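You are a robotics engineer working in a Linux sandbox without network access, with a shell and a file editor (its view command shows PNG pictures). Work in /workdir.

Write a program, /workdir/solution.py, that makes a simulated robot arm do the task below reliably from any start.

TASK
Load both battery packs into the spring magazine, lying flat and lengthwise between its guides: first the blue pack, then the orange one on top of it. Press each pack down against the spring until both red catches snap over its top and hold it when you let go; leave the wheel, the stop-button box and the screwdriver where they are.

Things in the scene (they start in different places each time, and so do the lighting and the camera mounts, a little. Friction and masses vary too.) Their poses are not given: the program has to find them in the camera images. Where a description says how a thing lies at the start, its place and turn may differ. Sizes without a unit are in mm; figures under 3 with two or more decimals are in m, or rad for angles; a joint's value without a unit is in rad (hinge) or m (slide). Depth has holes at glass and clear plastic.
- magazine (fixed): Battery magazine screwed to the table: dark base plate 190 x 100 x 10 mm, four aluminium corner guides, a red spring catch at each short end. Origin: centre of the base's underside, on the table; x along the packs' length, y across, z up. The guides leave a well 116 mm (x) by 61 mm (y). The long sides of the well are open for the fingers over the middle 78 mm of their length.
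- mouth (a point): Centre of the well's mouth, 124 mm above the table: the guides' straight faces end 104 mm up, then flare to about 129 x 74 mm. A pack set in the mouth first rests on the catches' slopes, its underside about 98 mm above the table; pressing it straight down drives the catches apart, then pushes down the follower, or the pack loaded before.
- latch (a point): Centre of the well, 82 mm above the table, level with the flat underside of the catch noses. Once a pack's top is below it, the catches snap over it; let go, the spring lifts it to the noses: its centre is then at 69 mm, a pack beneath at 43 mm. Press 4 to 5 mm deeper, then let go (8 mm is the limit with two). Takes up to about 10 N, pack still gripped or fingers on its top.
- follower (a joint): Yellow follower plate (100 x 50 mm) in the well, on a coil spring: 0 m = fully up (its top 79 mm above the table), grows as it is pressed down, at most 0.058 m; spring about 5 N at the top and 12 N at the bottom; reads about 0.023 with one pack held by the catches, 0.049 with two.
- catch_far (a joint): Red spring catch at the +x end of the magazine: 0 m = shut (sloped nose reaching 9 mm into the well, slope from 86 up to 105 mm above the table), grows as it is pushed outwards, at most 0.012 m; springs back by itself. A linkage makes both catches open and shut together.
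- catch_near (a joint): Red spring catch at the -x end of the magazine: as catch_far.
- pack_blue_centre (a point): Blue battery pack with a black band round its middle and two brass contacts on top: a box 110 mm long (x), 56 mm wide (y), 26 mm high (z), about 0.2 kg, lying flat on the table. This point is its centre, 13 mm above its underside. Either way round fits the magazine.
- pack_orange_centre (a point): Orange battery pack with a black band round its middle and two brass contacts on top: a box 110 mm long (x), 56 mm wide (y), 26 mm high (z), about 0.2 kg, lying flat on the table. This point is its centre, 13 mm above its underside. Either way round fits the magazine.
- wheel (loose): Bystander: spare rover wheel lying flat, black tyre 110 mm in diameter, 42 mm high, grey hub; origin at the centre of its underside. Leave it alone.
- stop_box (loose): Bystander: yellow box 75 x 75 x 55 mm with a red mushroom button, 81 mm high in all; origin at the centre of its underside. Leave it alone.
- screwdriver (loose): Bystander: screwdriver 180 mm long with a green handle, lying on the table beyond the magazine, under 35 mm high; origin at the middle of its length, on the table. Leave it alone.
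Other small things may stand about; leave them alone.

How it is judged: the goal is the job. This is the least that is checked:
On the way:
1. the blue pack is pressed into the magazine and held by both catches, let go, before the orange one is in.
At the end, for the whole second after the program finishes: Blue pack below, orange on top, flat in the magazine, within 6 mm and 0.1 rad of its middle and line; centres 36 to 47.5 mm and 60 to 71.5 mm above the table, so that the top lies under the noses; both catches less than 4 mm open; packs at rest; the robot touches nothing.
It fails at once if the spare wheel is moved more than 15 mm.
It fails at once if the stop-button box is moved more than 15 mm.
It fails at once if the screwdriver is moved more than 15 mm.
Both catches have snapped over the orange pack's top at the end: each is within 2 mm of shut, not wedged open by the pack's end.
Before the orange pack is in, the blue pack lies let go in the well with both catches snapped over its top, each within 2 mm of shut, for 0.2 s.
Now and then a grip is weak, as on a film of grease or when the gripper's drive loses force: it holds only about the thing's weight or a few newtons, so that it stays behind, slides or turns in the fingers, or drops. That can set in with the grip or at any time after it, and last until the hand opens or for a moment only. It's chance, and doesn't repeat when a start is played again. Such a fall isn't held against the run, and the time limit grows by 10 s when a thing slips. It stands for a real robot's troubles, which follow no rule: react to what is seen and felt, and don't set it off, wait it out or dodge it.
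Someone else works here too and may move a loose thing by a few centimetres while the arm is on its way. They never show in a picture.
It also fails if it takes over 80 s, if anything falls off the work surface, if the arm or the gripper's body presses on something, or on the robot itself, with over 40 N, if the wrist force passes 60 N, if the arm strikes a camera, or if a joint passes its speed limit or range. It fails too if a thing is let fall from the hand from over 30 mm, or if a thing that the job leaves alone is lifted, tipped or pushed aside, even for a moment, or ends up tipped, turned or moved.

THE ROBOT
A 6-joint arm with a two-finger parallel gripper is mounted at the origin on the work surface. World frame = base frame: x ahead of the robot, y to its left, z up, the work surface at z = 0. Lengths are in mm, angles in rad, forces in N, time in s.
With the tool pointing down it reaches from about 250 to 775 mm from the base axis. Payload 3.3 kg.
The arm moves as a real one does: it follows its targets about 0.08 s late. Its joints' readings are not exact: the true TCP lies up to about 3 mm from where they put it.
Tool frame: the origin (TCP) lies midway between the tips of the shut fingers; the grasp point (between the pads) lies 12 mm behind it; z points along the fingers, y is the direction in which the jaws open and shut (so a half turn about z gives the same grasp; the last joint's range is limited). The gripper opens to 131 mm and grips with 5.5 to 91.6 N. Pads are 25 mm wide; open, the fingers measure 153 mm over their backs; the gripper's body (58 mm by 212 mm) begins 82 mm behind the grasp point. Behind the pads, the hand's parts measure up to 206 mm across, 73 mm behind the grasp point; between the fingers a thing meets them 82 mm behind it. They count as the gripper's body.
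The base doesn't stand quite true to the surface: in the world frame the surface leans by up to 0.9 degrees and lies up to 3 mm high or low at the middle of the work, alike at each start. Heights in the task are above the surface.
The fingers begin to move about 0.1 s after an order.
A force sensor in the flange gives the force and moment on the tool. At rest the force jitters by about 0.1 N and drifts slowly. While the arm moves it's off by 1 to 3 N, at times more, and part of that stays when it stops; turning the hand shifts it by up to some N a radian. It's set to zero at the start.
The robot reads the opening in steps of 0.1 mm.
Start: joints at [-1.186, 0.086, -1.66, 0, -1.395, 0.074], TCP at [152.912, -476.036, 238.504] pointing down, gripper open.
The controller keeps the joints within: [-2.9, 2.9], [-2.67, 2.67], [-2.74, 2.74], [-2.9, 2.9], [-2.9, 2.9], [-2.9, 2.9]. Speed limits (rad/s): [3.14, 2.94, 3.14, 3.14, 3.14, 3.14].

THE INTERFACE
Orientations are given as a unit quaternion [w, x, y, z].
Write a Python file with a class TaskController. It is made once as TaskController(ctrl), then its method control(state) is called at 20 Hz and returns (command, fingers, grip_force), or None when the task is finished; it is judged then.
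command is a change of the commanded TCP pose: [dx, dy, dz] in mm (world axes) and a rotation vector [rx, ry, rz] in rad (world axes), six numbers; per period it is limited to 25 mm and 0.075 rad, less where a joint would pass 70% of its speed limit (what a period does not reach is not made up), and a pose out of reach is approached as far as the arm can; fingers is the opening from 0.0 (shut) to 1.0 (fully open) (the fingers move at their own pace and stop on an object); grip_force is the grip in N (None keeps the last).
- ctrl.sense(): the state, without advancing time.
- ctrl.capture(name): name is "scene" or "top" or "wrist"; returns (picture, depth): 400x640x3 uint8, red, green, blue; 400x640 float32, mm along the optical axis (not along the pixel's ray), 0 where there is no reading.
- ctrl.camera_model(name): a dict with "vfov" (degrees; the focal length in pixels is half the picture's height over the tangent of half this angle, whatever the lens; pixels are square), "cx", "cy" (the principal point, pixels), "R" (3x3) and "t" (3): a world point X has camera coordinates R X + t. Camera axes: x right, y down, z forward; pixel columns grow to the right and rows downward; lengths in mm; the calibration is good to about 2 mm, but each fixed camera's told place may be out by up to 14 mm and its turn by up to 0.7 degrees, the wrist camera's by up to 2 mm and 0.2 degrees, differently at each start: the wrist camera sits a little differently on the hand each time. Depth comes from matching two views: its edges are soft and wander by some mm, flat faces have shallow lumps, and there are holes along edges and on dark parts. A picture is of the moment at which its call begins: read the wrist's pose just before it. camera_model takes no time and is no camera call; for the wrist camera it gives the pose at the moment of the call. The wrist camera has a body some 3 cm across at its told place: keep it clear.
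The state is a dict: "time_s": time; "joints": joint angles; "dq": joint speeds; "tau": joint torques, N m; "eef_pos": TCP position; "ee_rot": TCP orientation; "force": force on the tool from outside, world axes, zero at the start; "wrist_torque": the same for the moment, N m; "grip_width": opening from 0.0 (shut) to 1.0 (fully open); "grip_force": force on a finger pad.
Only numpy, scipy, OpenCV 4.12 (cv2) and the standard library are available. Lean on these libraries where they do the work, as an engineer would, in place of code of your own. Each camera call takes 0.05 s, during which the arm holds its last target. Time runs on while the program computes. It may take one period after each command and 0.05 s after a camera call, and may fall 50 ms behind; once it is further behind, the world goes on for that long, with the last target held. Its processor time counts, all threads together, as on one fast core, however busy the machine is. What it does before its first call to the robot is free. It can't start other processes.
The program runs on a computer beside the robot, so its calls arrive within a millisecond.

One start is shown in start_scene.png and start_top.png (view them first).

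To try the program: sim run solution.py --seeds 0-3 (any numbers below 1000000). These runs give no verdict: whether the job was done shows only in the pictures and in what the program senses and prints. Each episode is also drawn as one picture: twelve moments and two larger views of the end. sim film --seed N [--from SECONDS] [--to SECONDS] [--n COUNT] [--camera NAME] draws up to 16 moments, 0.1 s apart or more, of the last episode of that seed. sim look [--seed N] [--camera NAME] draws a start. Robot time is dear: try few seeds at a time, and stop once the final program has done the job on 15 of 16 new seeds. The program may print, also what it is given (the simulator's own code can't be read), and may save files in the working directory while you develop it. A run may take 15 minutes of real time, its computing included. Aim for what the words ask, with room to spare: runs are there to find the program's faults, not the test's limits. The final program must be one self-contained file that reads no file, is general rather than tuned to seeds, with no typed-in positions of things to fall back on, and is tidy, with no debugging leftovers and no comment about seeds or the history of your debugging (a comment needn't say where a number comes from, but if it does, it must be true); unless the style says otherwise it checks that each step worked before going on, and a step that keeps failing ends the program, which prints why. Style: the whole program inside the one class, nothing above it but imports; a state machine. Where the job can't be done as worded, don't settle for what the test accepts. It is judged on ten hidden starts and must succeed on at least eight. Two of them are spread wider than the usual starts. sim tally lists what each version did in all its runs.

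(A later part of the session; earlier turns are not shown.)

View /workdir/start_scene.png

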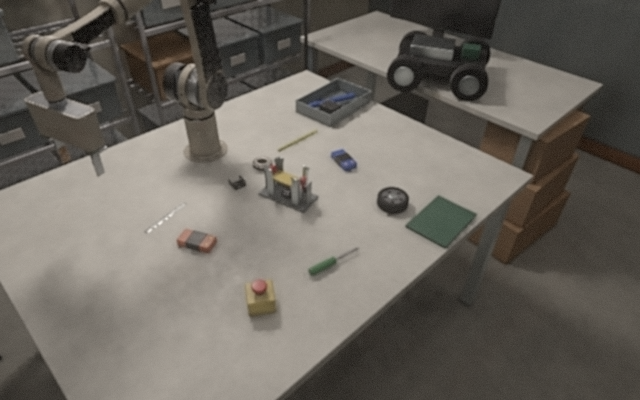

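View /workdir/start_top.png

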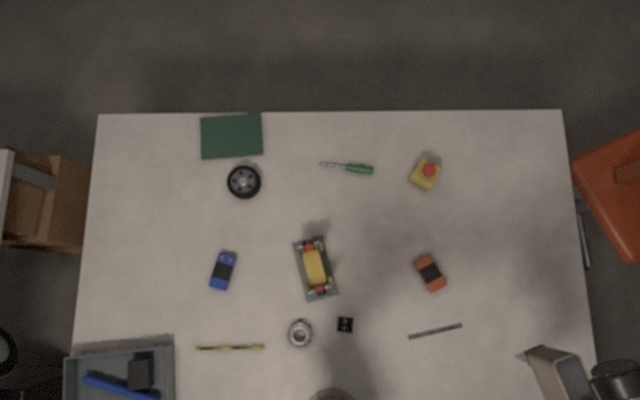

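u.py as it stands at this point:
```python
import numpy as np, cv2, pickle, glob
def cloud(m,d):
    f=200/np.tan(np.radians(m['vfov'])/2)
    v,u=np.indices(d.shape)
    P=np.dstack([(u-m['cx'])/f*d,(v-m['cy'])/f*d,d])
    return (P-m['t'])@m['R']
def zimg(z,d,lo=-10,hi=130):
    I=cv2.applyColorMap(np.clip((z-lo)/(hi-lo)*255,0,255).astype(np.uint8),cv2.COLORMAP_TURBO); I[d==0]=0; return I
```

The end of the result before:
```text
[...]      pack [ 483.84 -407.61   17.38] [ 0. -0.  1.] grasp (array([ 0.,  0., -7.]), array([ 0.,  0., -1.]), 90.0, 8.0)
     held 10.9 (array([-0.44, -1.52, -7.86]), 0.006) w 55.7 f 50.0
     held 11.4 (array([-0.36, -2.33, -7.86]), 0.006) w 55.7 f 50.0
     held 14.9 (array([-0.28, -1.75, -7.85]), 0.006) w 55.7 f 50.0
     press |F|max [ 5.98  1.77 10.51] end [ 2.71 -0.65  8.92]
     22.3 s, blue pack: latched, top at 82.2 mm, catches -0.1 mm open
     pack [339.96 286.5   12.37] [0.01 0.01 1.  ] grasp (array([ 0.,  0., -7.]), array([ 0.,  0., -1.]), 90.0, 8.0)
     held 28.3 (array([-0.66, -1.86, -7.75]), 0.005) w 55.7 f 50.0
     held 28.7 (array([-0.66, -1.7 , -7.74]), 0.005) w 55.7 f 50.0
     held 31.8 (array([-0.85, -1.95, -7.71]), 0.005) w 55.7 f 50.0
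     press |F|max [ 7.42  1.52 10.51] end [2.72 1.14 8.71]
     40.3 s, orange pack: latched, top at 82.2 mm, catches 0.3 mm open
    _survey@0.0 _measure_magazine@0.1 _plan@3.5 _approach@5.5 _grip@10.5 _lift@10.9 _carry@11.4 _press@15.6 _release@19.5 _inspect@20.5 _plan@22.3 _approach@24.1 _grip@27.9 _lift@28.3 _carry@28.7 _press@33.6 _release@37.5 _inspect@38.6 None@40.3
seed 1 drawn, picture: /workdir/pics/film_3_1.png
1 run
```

View /workdir/pics/film_3_1.png

```bash
cd /workdir; cat > pl.py <<'E'
import sys
from u import *
np.set_printoptions(precision=1,suppress=True,linewidth=170)
L,M=pickle.load(open(sys.argv[1]+'/log','rb'));a,b=map(float,sys.argv[2:4])
for n,s in L[::2]:
    if a<=s['time_s']<=b: print(n,round(s['time_s'],2),(s['eef_pos']-M[:3,3])@M[:3,:3],s['force']@M[:3,:3],round(s['grip_width']*131,1),round(s['grip_force'],1))
E
python3 pl.py d/r72522317159 14.8 20; ls d/r72522317159
python3 -c "
from u import *
from scipy.spatial.transform import Rotation as R
fs=sorted(glob.glob('d/r72522317159/*wrist.pkl'))
for f in (fs[0],fs[3],fs[6]):
  m,i,d,s=pickle.load(open(f,'rb'));P=(cloud(m,d)[d>0]-s['eef_pos'])@R.from_quat(s['ee_rot'],scalar_first=True).as_matrix()
  print(s['grip_width']*131/2)
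  for z in range(0,-115,-10):
    Q=P[(abs(P[:,2]-z)<2)&(P[:,1]<0)]
    if len(Q)>9:print(z,np.percentile(Q[:,0],[1,99]).round(),np.percentile(Q[:,1],[1,99]).round())
I=[pickle.load(open(fs[k],'rb'))[1][...,::-1] for k in (3,4,6,10,15,-1)]
cv2.imwrite('m.png',np.vstack([np.hstack(I[i:i+2]) for i in (0,2,4)]))"
```

View /workdir/m.png

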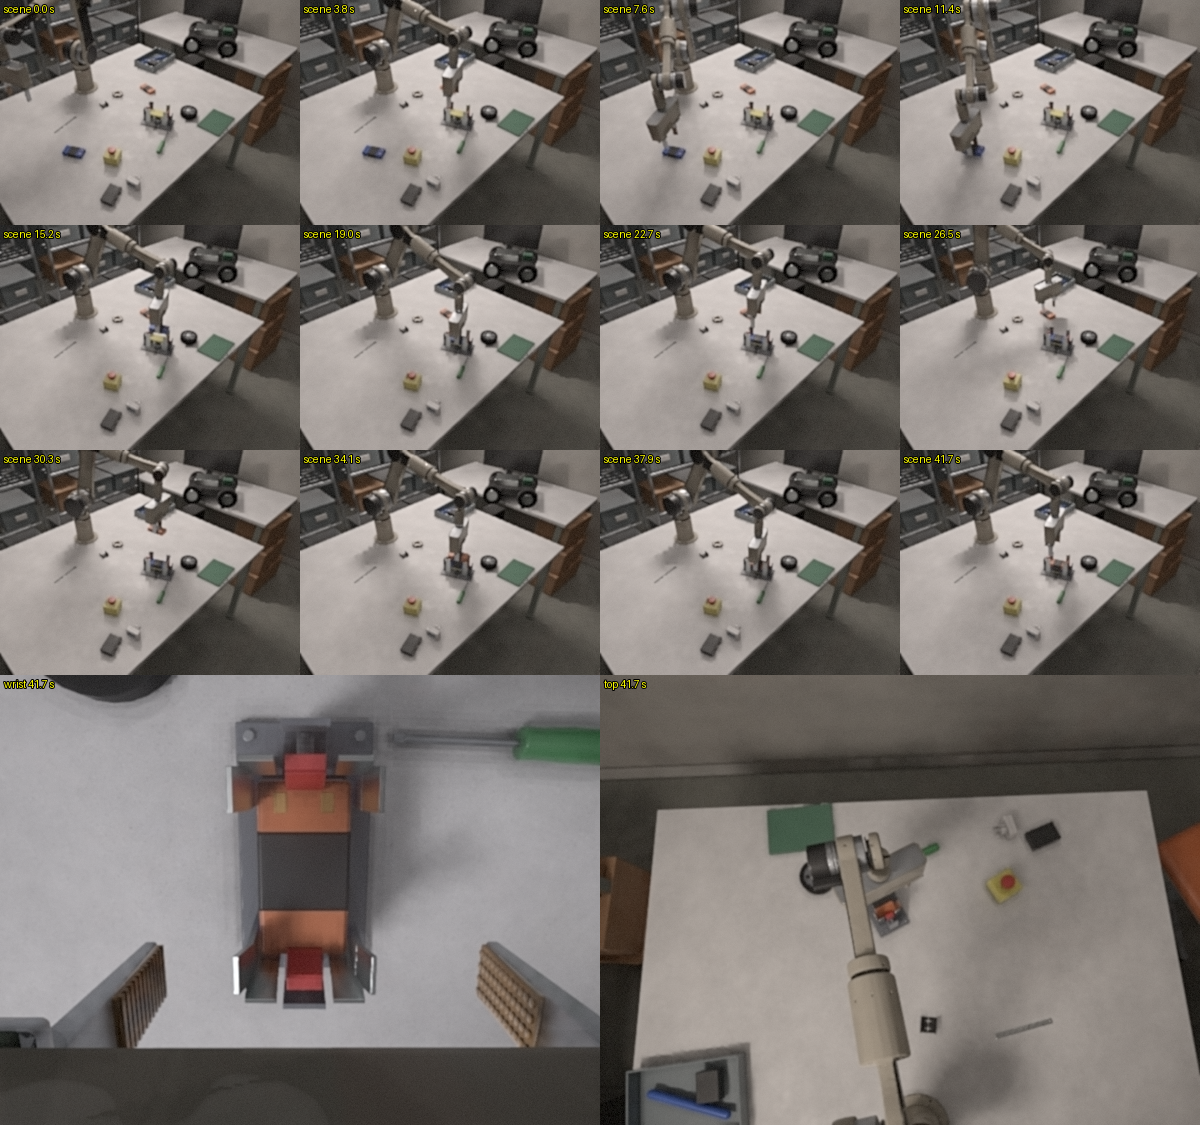

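```text
_carry 14.89 [ -0.1  -2.6 141.1] [ 2.6  3.9 -2. ] 55.7 50.0
_carry 15.04 [  1.6  -2.6 142.1] [ 1.9  4.1 -2.3] 55.7 50.0
_carry 15.14 [  3.9  -3.1 142.1] [ 2.4  3.8 -1.3] 55.7 50.0
_carry 15.24 [  4.3  -3.1 140.3] [ 2.8  4.3 -2.7] 55.7 50.0
_carry 15.34 [  3.2  -2.8 139.1] [ 2.4  4.  -2.7] 55.7 50.0
_carry 15.44 [  2.7  -2.5 138. ] [ 2.8  3.8 -0.8] 55.7 50.0
_carry 15.54 [  1.2  -2.  134.4] [ 2.3  4.4 -2.2] 55.7 50.0
_press 15.64 [ -0.2  -1.6 131.3] [ 1.9  4.2 -2.8] 55.7 50.0
_press 15.74 [ -0.5  -1.5 130.1] [ 2.3  4.8 -1.9] 55.7 50.0
_press 15.84 [ -0.   -1.6 127.8] [ 2.2  4.  -2.1] 55.7 50.0
_press 15.94 [ -0.1  -1.6 124.6] [ 2.8  3.8 -1.8] 55.7 50.0
_press 16.04 [  0.   -1.6 121.6] [ 2.1  4.2 -2.3] 55.7 50.0
_press 16.14 [  0.2  -1.7 118.8] [ 2.1  4.1 -2.3] 55.7 50.0
_press 16.24 [  0.3  -1.7 116. ] [ 2.6  4.9 -1.8] 55.7 50.0
_press 16.34 [  0.3  -1.8 113.2] [ 2.3  4.1 -1.8] 55.7 50.0
_press 16.44 [  0.3  -1.9 110.5] [ 2.5  4.4 -1.8] 55.7 50.0
_press 16.54 [  0.3  -1.9 107.7] [ 2.1  4.4 -1.9] 55.7 50.0
_press 16.64 [  0.3  -1.9 104.9] [ 2.8  4.1 -1.7] 55.7 50.0
_press 16.74 [  0.2  -1.9 102.2] [1.8 4.6 3. ] 55.7 50.0
_press 16.84 [ 0.3 -1.9 99.9] [0.4 4.2 2.5] 55.7 50.0
_press 16.99 [ 0.3 -1.9 96.8] [-0.5  4.2  3.6] 55.7 50.0
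_press 17.09 [ 0.3 -1.9 94.2] [-0.5  4.2  3.3] 55.7 50.0
_press 17.19 [ 0.3 -1.9 91.1] [-1.   5.1  6.1] 55.7 50.0
_press 17.34 [ 0.1 -1.8 87.4] [ 0.9  3.8 -1.6] 55.7 50.0
_press 17.44 [ 0.1 -1.8 85. ] [ 0.2  4.2 -0.4] 55.7 50.0
_press 17.54 [ 0.2 -1.8 82.7] [-0.9  5.2  4.8] 55.7 50.0
_press 17.69 [ 0.2 -1.8 79.9] [-2.4  4.1  5. ] 55.7 50.0
_press 17.79 [ 0.2 -1.8 77.3] [-2.8  3.3  5.4] 55.7 50.0
_press 17.89 [ 0.2 -1.8 74.4] [-2.5  3.4  6.1] 55.7 50.0
_press 18.04 [ 0.2 -1.8 71.4] [-3.4  3.4  6. ] 55.7 50.0
_press 18.14 [ 0.2 -1.8 69. ] [-3.2  2.8  6.3] 55.7 50.0
_press 18.24 [ 0.2 -1.8 66.2] [-2.7  3.   7.1] 55.7 50.0
_press 18.39 [ 0.2 -1.7 63.2] [-2.9  2.5  7. ] 55.7 50.0
_press 18.49 [ 0.3 -1.7 61. ] [-4.1  3.2  5.8] 55.7 50.0
_press 18.59 [ 1.  -1.5 59. ] [0.7 3.7 5.4] 55.7 50.0
_press 18.74 [ 1.  -1.5 57.9] [1.6 3.  6. ] 55.7 50.0
_press 18.84 [ 1.  -1.5 57.6] [2.6 3.2 5.9] 55.7 50.0
_press 18.94 [ 0.9 -1.5 57.4] [3.5 2.9 6. ] 55.7 50.0
_press 19.09 [ 0.9 -1.4 57.2] [4.2 3.2 6. ] 55.7 50.0
_press 19.19 [ 0.7 -1.4 57.1] [4.3 3.7 6.1] 55.7 50.0
_press 19.29 [ 0.5 -1.4 56.9] [4.6 3.7 5.8] 55.7 50.0
_press 19.44 [ 0.4 -1.3 56.7] [4.6 3.8 5.8] 55.7 50.0
_release 19.54 [ 0.4 -1.3 56.7] [4.2 3.4 6. ] 55.7 50.0
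_release 19.64 [ 0.1 -1.2 56.3] [2.1 3.7 1.2] 60.8 0.0
_release 19.74 [-0.8 -1.  55.2] [2.  4.  0.1] 73.7 0.0
_release 19.84 [-1.  -1.1 55. ] [ 2.6  3.8 -0. ] 75.7 0.0
_release 19.94 [-1.8 -1.4 55. ] [2.5 4.1 0. ] 76.0 0.0
00.05_top.pkl
02.93_wrist.pkl
03.52_wrist.pkl
03.57_top.pkl
05.52_wrist.pkl
07.89_wrist.pkl
10.94_wrist.pkl
11.39_wrist.pkl
14.89_wrist.pkl
16.84_wrist.pkl
17.19_wrist.pkl
17.54_wrist.pkl
17.89_wrist.pkl
18.24_wrist.pkl
18.59_wrist.pkl
18.94_wrist.pkl
19.29_wrist.pkl
22.29_wrist.pkl
22.34_top.pkl
24.09_wrist.pkl
26.18_wrist.pkl
28.27_wrist.pkl
28.73_wrist.pkl
31.82_wrist.pkl
34.77_wrist.pkl
35.12_wrist.pkl
35.48_wrist.pkl
35.83_wrist.pkl
36.17_wrist.pkl
36.52_wrist.pkl
36.88_wrist.pkl
37.23_wrist.pkl
40.33_wrist.pkl
log
65.49300960512274
0 [-31.  10.] [-119.  -69.]
-10 [-19.  12.] [-90. -66.]
-20 [-17.  13.] [-89. -66.]
-30 [-15.  12.] [-77. -66.]
-40 [-11.  13.] [-79. -66.]
-50 [-6. 12.] [-81. -66.]
-60 [-1. 13.] [-89. -46.]
-70 [ 6. 15.] [-91. -46.]
-80 [11. 21.] [-95. -26.]
-90 [18. 25.] [-89. -13.]
-100 [23. 26.] [-81.  -1.]
-110 [26. 28.] [-73.  -1.]
44.98319103521879
0 [-38.  11.] [-61. -44.]
-10 [-29.  12.] [-67. -46.]
-20 [-22.  12.] [-67. -46.]
-30 [-17.  12.] [-70. -46.]
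-40 [-10.  12.] [-61. -46.]
-50 [-6. 12.] [-82. -46.]
-60 [-1. 13.] [-100.  -35.]
-70 [ 5. 16.] [-95. -18.]
-80 [11. 21.] [-95.  -1.]
-90 [18. 25.] [-84. -36.]
-100 [23. 26.] [-80.  -2.]
-110 [26. 28.] [-73.  -1.]
27.870704375667025
0 [-39.  54.] [-114.   -1.]
-10 [-29.  55.] [-43.  -1.]
-20 [-23.  54.] [-29.  -0.]
-30 [-20.  12.] [-46.  -8.]
-40 [-13.  13.] [-70.  -6.]
-50 [-7. 12.] [-42. -18.]
-60 [-1. 13.] [-82. -12.]
-70 [ 5. 16.] [-104.   -9.]
-80 [11. 21.] [-93.  -1.]
-90 [18. 25.] [-77. -15.]
-100 [23. 26.] [-80.  -2.]
-110 [26. 28.] [-73.  -1.]
```

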